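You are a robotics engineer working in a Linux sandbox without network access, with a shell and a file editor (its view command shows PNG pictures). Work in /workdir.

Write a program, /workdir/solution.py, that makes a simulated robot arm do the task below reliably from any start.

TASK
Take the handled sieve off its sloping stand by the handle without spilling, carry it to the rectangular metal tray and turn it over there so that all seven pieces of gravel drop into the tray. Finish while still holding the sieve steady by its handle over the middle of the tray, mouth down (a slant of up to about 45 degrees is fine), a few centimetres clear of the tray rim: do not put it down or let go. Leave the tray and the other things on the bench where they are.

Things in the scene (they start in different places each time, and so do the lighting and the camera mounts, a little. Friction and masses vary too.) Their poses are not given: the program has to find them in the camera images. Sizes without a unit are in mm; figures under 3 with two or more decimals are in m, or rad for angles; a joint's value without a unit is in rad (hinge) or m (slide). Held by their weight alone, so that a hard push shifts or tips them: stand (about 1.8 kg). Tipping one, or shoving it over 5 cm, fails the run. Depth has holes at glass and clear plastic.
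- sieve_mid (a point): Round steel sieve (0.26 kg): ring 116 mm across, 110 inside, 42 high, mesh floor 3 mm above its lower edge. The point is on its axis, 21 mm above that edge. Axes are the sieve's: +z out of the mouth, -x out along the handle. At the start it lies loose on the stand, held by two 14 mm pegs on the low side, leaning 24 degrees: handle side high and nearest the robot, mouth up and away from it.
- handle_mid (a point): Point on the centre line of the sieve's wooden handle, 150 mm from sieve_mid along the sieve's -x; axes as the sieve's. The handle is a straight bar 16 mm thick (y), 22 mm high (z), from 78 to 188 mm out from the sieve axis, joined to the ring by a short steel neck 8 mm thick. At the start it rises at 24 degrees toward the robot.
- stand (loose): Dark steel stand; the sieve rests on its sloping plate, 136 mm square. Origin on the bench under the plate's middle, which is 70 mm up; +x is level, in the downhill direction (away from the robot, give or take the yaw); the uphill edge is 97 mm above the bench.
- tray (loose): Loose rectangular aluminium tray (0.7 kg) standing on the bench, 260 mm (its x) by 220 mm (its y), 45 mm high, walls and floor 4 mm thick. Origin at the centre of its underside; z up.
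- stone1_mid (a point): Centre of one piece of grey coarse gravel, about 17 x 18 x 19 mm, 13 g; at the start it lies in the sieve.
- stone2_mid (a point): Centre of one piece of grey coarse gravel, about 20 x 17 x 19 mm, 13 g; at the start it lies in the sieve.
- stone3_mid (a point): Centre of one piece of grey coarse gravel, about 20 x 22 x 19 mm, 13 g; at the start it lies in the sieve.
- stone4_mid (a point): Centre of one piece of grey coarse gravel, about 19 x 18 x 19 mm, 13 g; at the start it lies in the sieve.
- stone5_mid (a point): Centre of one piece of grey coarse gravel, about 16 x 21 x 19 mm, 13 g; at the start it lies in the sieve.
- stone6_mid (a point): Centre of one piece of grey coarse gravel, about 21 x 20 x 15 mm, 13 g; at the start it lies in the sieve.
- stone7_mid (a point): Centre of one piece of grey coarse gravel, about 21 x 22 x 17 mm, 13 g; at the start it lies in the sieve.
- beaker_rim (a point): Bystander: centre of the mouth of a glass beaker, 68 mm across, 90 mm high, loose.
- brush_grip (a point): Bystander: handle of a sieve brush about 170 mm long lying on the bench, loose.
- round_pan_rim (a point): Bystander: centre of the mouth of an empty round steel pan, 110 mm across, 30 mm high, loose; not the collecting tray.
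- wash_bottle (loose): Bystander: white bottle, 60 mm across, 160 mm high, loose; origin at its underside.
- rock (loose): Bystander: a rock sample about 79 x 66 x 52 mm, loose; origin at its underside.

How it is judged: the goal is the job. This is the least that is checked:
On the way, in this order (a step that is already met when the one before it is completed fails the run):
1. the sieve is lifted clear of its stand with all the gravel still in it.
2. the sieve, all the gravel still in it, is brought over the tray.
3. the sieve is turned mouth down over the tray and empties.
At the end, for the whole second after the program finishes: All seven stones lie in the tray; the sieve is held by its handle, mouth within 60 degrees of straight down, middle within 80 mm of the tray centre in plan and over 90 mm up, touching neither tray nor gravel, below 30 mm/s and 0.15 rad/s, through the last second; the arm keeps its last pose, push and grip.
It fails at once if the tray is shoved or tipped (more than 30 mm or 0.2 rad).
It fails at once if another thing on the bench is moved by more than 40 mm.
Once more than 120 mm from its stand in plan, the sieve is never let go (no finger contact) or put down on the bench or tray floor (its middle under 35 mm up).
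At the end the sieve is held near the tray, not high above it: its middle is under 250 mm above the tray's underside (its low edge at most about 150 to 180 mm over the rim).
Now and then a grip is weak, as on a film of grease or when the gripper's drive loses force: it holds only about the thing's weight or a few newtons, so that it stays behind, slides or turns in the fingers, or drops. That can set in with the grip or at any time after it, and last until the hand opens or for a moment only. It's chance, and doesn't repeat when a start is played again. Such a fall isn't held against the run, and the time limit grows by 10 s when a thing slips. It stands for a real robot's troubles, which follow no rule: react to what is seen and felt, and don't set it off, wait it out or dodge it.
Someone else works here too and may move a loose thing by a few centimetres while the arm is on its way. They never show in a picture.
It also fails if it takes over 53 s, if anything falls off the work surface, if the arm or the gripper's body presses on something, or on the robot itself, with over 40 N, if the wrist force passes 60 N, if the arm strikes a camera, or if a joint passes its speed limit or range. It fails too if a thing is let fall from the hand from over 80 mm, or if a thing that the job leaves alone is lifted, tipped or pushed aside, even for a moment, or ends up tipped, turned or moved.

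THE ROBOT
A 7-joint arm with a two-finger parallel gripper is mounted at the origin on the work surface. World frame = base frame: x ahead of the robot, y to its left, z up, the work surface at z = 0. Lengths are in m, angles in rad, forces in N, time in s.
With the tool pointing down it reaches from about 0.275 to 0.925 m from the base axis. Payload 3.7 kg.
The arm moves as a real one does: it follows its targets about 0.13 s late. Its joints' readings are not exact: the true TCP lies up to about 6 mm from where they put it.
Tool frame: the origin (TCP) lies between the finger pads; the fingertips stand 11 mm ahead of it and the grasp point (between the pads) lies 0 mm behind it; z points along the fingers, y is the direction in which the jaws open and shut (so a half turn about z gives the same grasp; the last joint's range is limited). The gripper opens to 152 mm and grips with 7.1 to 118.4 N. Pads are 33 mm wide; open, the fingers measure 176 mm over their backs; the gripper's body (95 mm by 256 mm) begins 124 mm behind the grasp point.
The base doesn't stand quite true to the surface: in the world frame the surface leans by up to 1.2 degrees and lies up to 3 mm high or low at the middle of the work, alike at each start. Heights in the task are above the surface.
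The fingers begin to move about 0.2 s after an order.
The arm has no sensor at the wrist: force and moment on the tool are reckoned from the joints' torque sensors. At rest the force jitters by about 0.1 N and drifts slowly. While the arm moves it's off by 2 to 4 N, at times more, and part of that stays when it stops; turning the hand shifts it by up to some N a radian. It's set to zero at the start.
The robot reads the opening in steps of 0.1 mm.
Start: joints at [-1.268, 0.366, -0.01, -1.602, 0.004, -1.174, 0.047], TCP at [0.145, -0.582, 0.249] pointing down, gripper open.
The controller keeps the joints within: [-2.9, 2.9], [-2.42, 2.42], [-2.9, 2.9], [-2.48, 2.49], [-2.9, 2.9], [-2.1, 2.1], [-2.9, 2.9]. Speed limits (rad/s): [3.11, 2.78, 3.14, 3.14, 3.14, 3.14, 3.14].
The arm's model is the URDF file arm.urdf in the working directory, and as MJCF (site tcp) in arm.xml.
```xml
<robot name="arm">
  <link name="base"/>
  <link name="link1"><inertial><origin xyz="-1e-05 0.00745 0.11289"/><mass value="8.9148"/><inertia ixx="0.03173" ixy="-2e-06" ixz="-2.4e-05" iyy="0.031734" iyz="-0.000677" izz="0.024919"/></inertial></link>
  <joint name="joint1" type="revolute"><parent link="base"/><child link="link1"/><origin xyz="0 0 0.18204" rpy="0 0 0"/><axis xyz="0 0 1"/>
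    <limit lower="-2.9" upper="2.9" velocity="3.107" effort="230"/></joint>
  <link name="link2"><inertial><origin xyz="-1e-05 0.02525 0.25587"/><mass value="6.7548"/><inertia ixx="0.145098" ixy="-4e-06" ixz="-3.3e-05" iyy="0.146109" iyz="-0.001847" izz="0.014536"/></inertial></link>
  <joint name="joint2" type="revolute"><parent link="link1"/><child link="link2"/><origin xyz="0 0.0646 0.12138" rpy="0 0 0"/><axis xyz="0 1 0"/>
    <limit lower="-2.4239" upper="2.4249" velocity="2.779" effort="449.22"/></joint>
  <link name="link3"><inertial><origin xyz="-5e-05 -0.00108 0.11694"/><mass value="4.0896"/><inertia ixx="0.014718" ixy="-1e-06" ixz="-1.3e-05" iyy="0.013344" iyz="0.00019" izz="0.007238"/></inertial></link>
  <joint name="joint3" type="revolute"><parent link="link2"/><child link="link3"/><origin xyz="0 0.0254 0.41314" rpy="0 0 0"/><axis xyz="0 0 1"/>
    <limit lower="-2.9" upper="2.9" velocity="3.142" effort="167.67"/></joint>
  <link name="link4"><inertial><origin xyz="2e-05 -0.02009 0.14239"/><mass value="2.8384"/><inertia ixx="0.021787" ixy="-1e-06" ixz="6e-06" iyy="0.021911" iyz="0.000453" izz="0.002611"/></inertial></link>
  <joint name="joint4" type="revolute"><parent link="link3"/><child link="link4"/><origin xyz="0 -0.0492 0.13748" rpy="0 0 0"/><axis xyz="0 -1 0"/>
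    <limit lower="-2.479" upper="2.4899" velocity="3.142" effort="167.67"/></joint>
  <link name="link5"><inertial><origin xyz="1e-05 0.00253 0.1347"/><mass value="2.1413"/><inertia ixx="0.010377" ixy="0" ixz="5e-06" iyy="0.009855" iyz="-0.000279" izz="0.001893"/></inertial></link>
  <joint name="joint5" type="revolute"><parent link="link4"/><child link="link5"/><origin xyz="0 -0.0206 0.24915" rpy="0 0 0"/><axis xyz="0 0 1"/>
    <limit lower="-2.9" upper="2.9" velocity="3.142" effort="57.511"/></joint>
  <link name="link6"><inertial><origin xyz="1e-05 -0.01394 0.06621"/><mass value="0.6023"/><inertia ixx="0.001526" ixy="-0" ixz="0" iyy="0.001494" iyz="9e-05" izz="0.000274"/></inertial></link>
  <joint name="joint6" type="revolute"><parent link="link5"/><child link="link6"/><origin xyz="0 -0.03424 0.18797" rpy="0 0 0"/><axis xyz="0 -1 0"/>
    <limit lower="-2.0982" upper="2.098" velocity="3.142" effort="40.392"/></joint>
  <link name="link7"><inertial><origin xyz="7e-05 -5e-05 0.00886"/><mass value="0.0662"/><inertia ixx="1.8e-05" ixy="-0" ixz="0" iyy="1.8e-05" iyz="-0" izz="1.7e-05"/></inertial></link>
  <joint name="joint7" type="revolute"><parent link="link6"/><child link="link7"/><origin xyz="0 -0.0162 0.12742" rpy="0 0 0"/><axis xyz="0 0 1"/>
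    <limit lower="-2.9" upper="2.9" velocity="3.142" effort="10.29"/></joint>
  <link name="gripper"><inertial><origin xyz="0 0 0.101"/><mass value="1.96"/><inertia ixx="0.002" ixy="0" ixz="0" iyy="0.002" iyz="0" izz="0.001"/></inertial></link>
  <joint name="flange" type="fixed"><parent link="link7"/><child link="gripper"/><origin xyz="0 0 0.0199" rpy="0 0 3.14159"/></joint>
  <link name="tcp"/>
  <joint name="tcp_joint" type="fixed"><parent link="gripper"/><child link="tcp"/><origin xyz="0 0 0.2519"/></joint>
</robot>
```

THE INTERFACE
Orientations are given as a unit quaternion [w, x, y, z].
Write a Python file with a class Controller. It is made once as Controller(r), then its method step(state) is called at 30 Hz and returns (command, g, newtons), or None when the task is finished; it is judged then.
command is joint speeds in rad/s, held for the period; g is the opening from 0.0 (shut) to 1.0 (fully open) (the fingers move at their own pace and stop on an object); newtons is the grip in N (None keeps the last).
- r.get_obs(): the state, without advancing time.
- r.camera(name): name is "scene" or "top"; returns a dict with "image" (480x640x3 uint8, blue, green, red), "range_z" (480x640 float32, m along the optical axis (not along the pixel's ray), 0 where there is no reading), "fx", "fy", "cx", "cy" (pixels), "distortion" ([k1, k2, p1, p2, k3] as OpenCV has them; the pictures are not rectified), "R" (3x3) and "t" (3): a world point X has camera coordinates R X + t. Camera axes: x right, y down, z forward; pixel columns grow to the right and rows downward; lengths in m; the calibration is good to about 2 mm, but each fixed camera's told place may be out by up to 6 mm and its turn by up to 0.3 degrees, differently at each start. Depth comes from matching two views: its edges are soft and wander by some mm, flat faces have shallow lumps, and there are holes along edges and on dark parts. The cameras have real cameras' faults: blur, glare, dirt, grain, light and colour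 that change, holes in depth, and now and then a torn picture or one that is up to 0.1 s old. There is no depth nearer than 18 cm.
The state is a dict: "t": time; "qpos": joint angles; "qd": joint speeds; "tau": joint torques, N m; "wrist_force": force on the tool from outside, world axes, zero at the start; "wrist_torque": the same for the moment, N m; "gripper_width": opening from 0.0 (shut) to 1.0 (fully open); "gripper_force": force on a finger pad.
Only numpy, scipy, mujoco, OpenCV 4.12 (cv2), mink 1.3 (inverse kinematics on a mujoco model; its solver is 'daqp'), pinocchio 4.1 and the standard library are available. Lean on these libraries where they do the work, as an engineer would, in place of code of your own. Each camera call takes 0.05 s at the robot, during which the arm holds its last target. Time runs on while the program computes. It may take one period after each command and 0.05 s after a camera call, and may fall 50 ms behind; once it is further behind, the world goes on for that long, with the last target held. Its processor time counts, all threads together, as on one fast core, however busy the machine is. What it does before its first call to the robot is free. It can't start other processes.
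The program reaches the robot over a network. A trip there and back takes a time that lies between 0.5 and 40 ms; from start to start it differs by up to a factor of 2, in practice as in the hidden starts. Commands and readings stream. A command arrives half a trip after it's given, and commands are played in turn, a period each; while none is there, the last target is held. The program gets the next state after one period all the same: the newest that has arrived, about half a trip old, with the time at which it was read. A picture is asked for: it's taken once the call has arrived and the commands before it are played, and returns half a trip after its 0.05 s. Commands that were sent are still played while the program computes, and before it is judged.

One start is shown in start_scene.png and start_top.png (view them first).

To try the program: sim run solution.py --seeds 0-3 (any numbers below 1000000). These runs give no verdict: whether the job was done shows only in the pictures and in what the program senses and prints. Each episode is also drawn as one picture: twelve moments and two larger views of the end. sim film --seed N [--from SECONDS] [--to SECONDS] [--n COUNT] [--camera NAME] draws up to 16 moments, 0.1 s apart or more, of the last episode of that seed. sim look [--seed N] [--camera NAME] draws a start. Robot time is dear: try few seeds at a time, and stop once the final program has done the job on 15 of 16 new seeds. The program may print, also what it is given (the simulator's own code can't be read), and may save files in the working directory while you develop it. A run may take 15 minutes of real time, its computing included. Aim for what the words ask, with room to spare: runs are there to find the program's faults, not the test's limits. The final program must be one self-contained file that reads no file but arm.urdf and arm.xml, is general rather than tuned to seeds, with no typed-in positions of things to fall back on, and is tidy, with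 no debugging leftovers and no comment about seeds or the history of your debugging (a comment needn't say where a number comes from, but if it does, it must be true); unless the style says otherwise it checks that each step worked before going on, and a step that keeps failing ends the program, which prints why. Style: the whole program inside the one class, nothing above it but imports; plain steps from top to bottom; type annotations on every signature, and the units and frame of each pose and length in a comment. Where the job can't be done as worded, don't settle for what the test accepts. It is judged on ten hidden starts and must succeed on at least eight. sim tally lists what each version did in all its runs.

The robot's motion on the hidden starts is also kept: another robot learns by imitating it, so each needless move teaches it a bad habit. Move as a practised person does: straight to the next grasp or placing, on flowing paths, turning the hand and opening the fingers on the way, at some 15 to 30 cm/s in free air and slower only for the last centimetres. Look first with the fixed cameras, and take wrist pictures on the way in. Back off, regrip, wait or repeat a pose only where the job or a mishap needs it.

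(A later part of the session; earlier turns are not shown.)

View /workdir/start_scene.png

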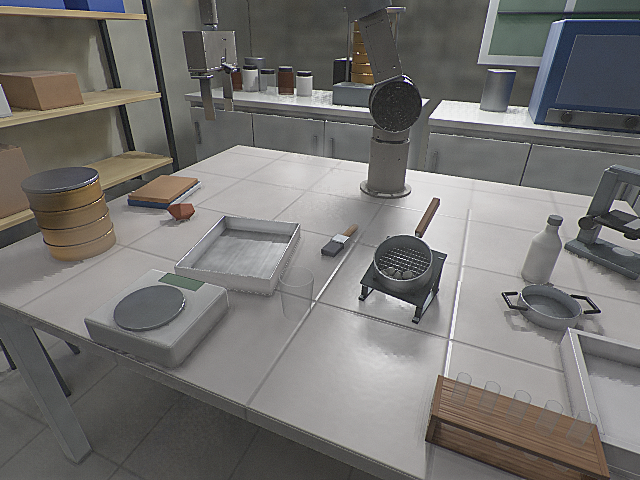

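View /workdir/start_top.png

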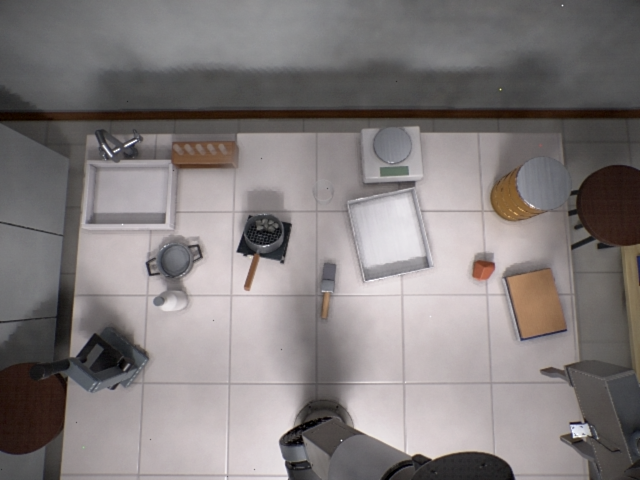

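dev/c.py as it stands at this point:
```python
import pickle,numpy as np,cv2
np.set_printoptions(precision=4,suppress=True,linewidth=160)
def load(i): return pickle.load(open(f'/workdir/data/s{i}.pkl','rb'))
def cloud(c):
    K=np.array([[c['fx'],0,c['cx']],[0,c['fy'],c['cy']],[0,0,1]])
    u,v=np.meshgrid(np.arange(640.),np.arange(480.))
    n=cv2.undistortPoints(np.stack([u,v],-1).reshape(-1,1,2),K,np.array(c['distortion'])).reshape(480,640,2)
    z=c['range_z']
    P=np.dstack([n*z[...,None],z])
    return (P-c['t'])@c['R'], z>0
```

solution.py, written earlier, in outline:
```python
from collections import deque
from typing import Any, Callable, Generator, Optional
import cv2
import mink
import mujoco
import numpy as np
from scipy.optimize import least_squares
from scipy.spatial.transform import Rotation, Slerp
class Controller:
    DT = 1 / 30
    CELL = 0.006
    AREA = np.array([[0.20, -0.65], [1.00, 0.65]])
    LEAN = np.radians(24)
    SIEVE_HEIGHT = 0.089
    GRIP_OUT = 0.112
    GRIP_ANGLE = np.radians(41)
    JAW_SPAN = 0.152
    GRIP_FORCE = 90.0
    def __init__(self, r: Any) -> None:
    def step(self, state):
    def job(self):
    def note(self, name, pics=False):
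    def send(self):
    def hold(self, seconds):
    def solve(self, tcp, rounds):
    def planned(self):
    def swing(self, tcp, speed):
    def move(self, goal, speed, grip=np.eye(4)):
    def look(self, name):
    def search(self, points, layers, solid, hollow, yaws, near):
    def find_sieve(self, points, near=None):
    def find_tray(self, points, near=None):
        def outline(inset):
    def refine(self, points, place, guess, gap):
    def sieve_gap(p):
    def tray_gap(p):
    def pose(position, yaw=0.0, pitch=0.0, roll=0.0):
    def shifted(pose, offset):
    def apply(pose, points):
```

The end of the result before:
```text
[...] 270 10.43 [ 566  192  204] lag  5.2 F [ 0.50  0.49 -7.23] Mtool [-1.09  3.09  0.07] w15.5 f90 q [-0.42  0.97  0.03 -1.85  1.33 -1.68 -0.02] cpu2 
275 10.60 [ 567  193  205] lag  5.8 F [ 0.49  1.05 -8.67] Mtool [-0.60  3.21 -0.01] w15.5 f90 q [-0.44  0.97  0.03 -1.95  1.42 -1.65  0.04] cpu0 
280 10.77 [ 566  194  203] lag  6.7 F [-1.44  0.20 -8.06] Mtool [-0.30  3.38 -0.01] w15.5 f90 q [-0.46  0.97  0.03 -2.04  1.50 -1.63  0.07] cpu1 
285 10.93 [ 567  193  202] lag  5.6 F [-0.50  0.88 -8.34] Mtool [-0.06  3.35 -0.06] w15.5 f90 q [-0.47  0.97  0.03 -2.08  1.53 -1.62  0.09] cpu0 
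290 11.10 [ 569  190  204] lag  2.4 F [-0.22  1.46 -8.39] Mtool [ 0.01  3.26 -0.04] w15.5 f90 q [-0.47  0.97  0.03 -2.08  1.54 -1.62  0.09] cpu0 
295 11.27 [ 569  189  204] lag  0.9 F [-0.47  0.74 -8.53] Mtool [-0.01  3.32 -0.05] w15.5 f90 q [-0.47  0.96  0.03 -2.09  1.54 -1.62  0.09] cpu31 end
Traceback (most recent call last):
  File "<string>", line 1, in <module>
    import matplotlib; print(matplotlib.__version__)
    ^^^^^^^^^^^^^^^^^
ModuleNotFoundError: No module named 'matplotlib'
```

```bash
cd /workdir; sim film --seed 0 --from 9.6 --to 11.1 --n 16; cat > dev/s.py <<'E'
import sys; sys.path.insert(0,'dev')
from c import *
d=pickle.load(open(sys.argv[1],'rb'));rows=[]
for n,i,tag,c in d['shots'][2:]:
    sl=np.s_[130:330,190:470] if n=='top' else np.s_[140:340,160:440] if sys.argv[2]=='0' else np.s_[170:370,180:510]
    P,ok=cloud(c)
    h=cv2.applyColorMap(np.clip((P[...,2]+.02)/.25*255,0,255).astype(np.uint8),cv2.COLORMAP_TURBO); h[~ok]=0
    im=cv2.resize(np.hstack([c['image'][sl],h[sl]]),(1000,357),interpolation=cv2.INTER_CUBIC);cv2.putText(im,tag,(5,20),0,.7,(0,255,255),2);rows.append(im)
if len(rows)%2: rows.append(rows[0]*0)
cv2.imwrite('pics/s%s.png'%sys.argv[2],np.vstack([np.hstack(rows[i:i+2]) for i in range(0,len(rows),2)]))
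E
python3 dev/s.py data/run_2378193134.pkl 0;python3 dev/s.py data/run_2378772491.pkl 1
```

View /workdir/pics/s0.png

View /workdir/pics/s1.png

```text
picture: /workdir/pics/part_0_0.png
```

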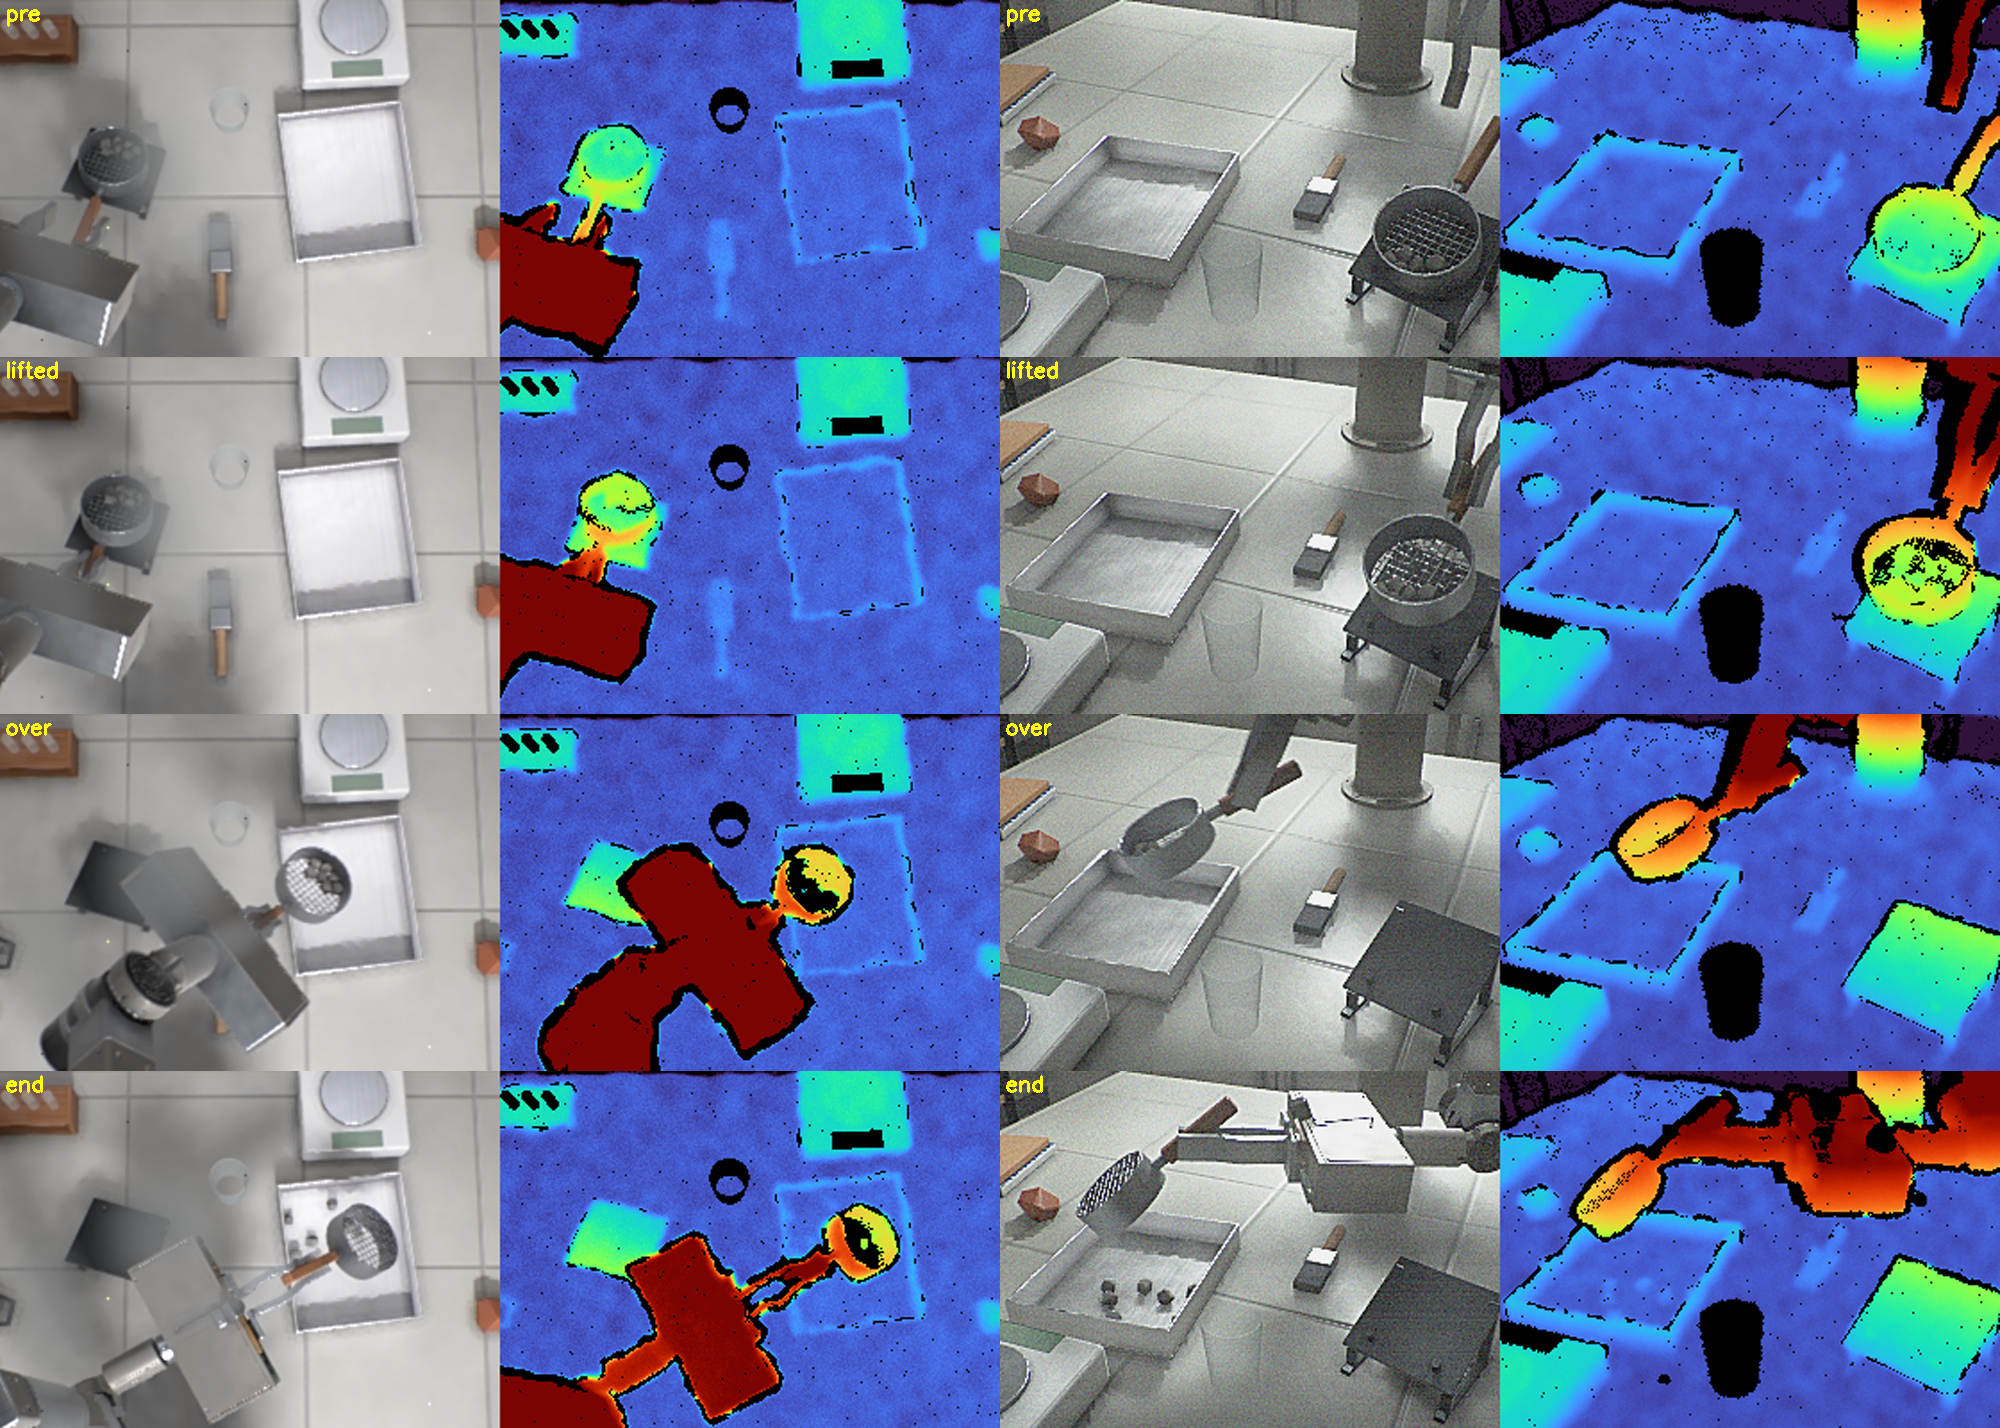

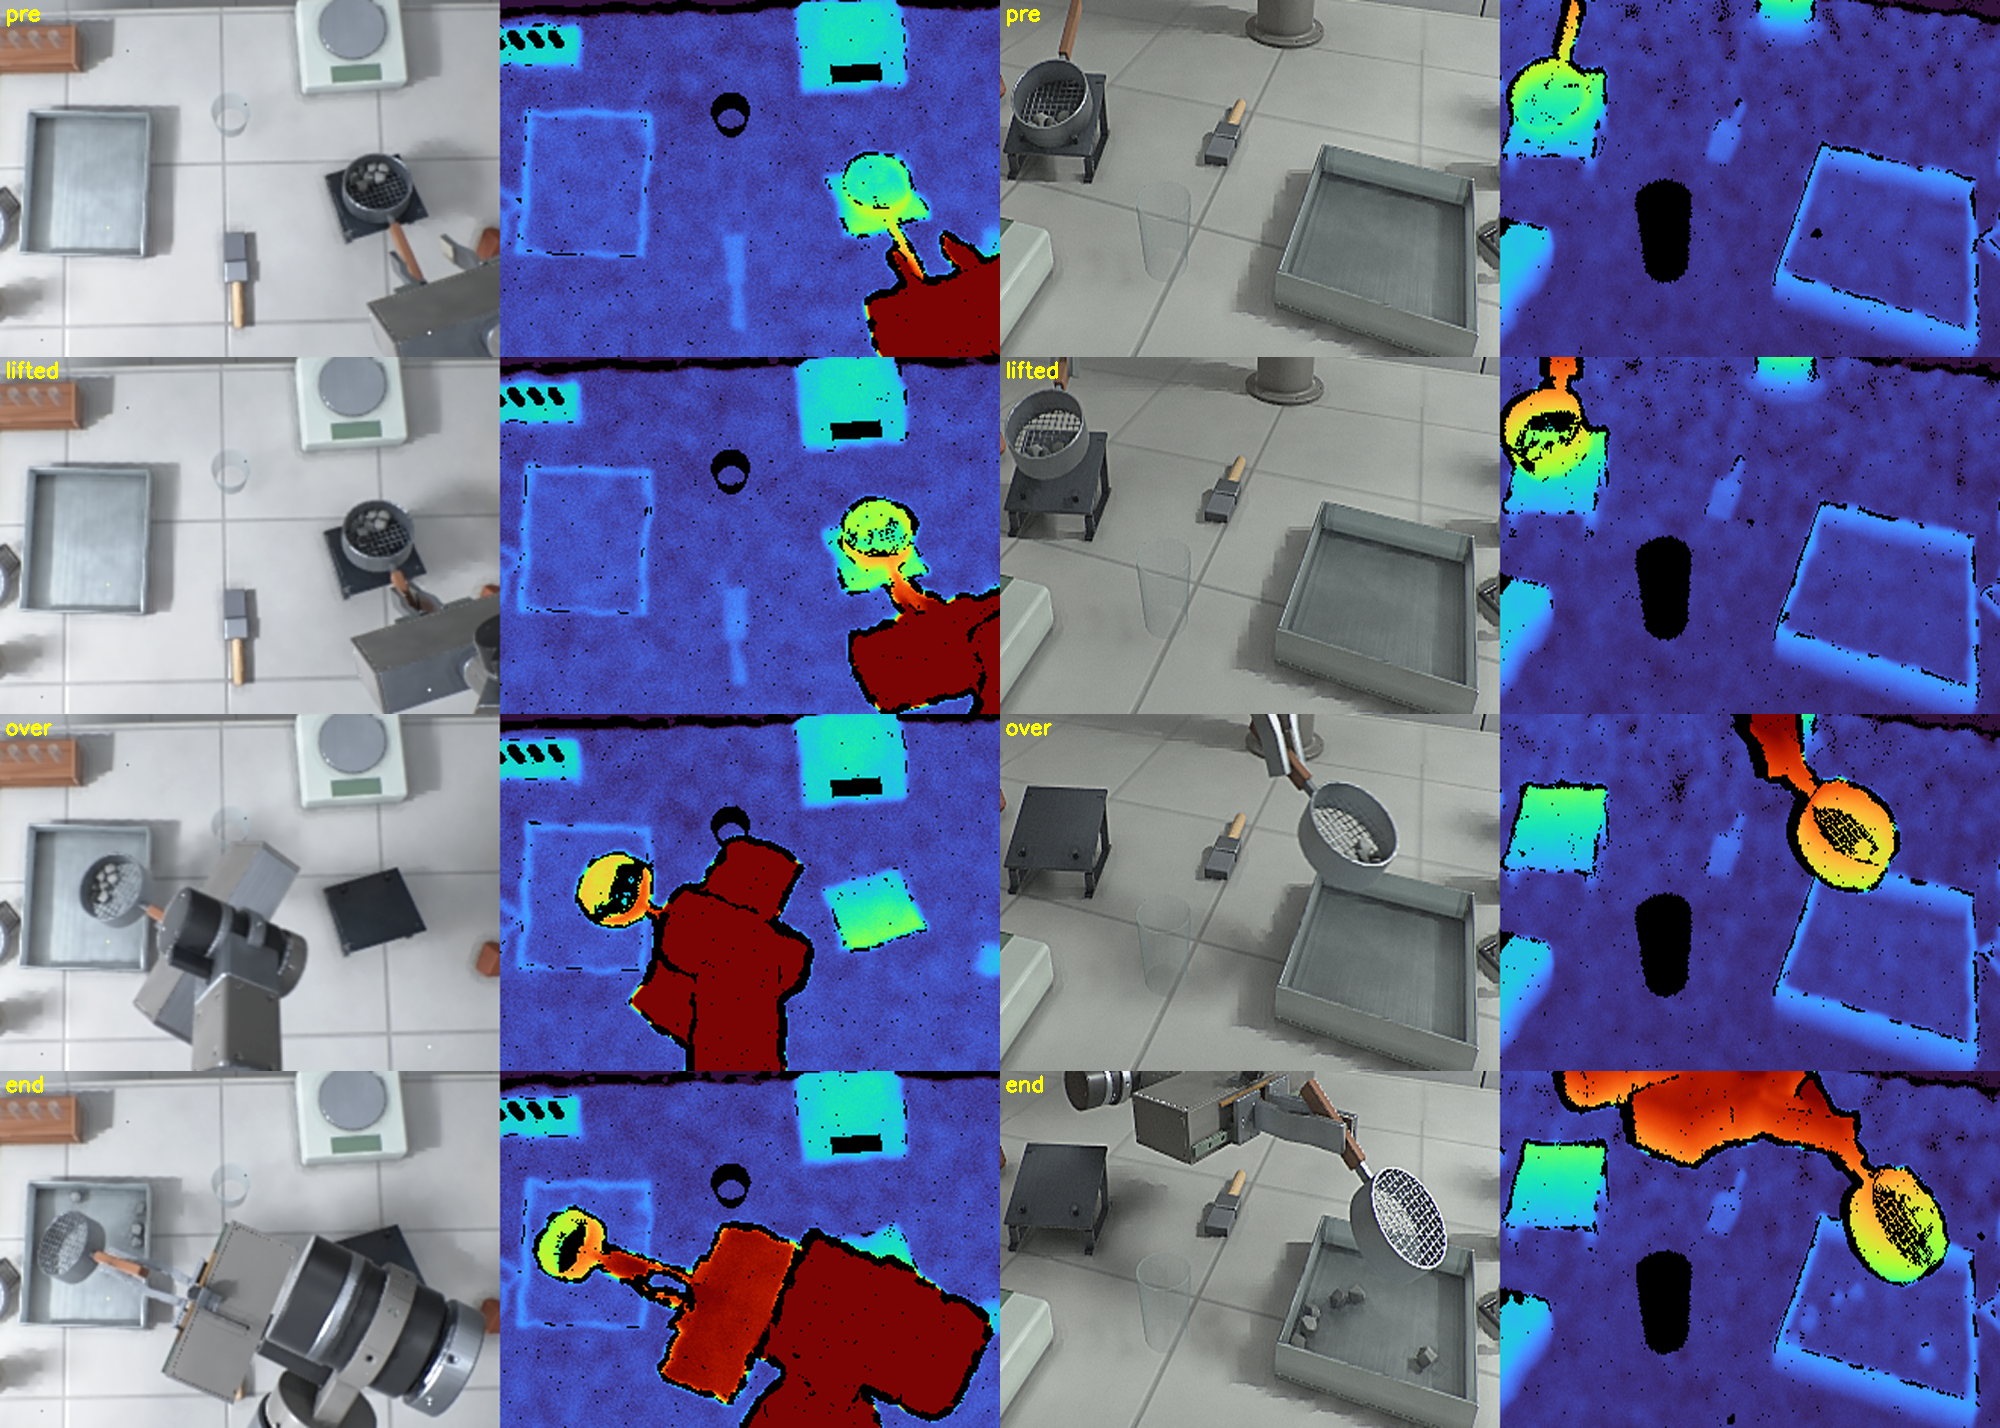

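View /workdir/pics/part_0_0.png

```bash
cd /workdir; cat > dev/ih.py <<'E'
import sys; sys.path[:0]=['dev','.']
from c import *
from solution import Controller
from scipy.optimize import least_squares
from scipy.spatial.transform import Rotation as Rot
class R:
    def camera(s,n): return s.c
for fn in sys.argv[1:]:
    d=pickle.load(open(fn,'rb')); r=R(); c=Controller(r)
    grip = c.pose([-c.GRIP_OUT, 0, -0.002], 0, c.GRIP_ANGLE) @ c.pose([0, 0, 0], 0, np.pi / 2) @ c.pose([0, 0, 0], np.pi)
    P={}
    for k,(n,i,tag,s) in enumerate(d['shots']):
        r.c=s;p=c.look(n);P[n]=p
        if k==1:
            ro=c.find_sieve(np.vstack([P['top'],P['scene']]));h=(c.find_sieve(P['scene'],ro)-c.find_sieve(P['top'],ro))[:3,3]/2;c.bias={'top':h,'scene':-h}
        if tag in('lifted','over','end'):
            c.felt.update(d['rows'][min(i+1,len(d['rows'])-1)]['qpos']);T=c.felt.get_transform_frame_to_world('tcp','site').as_matrix()
            S=T@np.linalg.inv(grip)
            q=c.apply(np.linalg.inv(S),p);q=q[(np.linalg.norm(q,axis=1)<.09)&(p[:,2]>.06)]
            if tag=='lifted':q=q[q[:,2]>-.03]
            def f(v):
                w=c.apply(np.linalg.inv(c.pose(v[:3],0,v[3])),q)
                return np.hypot(np.hypot(w[:,0],w[:,1])-.0565,np.maximum(abs(w[:,2])-.021,0))
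            o=least_squares(f,np.zeros(4),loss='cauchy',f_scale=.003,x_scale=[1,1,1,10])
            print(tag,n,len(q),'ring off',o.x[:3]*1000,'tilt %.1f'%np.degrees(o.x[3]),'sieve z %.3f'%S[2,3])
E
python3 dev/ih.py data/run_2378193134.pkl data/run_2378772491.pkl
```

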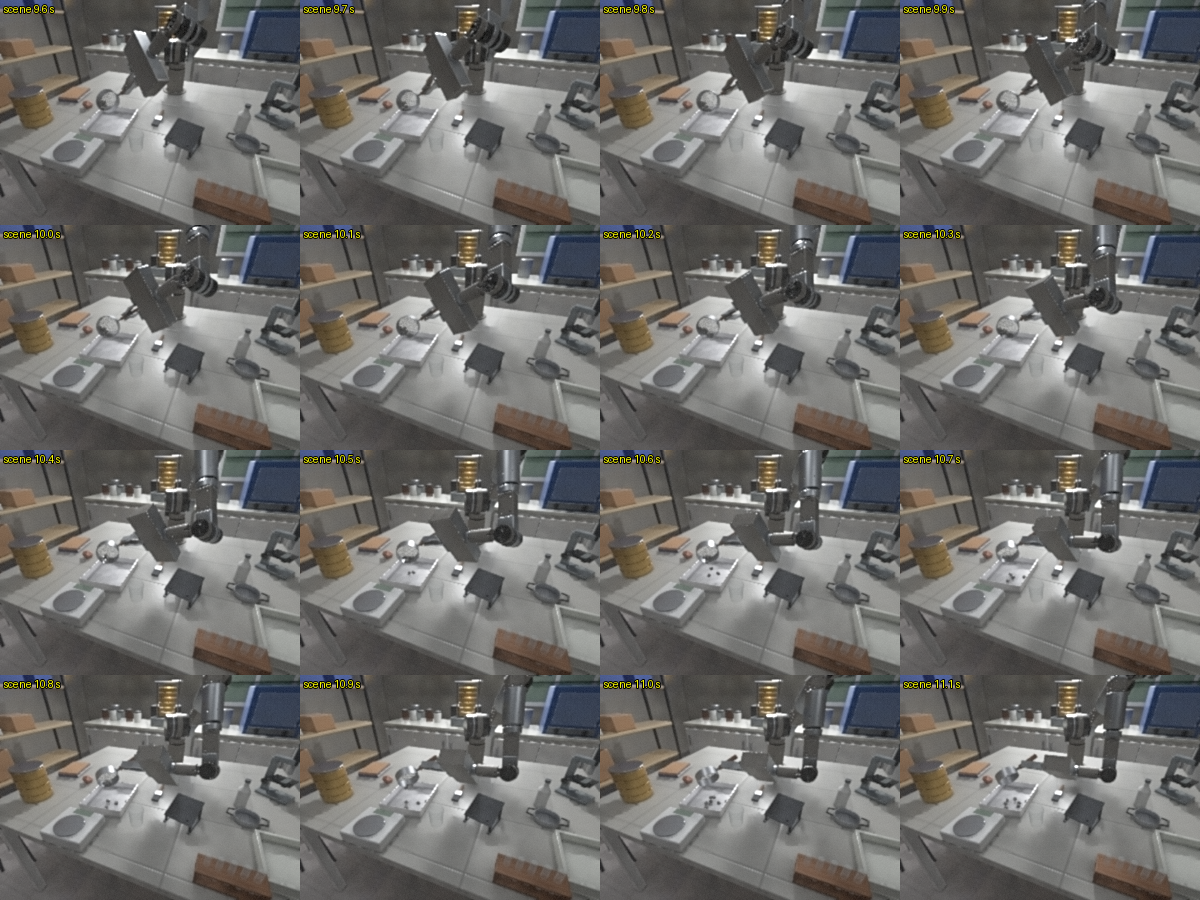

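```text
lifted top 731 ring off [  4.568   -2.9209 -12.2229] tilt 3.1 sieve z 0.138
lifted scene 1830 ring off [ 2.8431 -5.3547 -9.9223] tilt -2.1 sieve z 0.138
over top 852 ring off [-19.308   15.3662 -24.3396] tilt 1.7 sieve z 0.154
over scene 1602 ring off [-10.3172   4.5082  -8.4698] tilt 1.5 sieve z 0.154
end top 843 ring off [-4.4032  1.607   2.1354] tilt 1.2 sieve z 0.136
end scene 1351 ring off [-2.3665  3.4952 -7.6203] tilt 2.3 sieve z 0.136
lifted top 628 ring off [  1.5574  -1.0998 -19.2693] tilt 8.4 sieve z 0.142
lifted scene 1312 ring off [ 1.6616  1.0576 -8.6759] tilt -1.8 sieve z 0.142
over top 772 ring off [-24.7749 -13.8818 -22.0097] tilt -0.2 sieve z 0.154
over scene 2360 ring off [-11.0633  -5.2176  -5.4008] tilt -0.7 sieve z 0.154
end top 810 ring off [0.9465 0.2393 9.1094] tilt 2.1 sieve z 0.136
end scene 2339 ring off [ 1.8194 -2.5637  5.2331] tilt -2.2 sieve z 0.136
```

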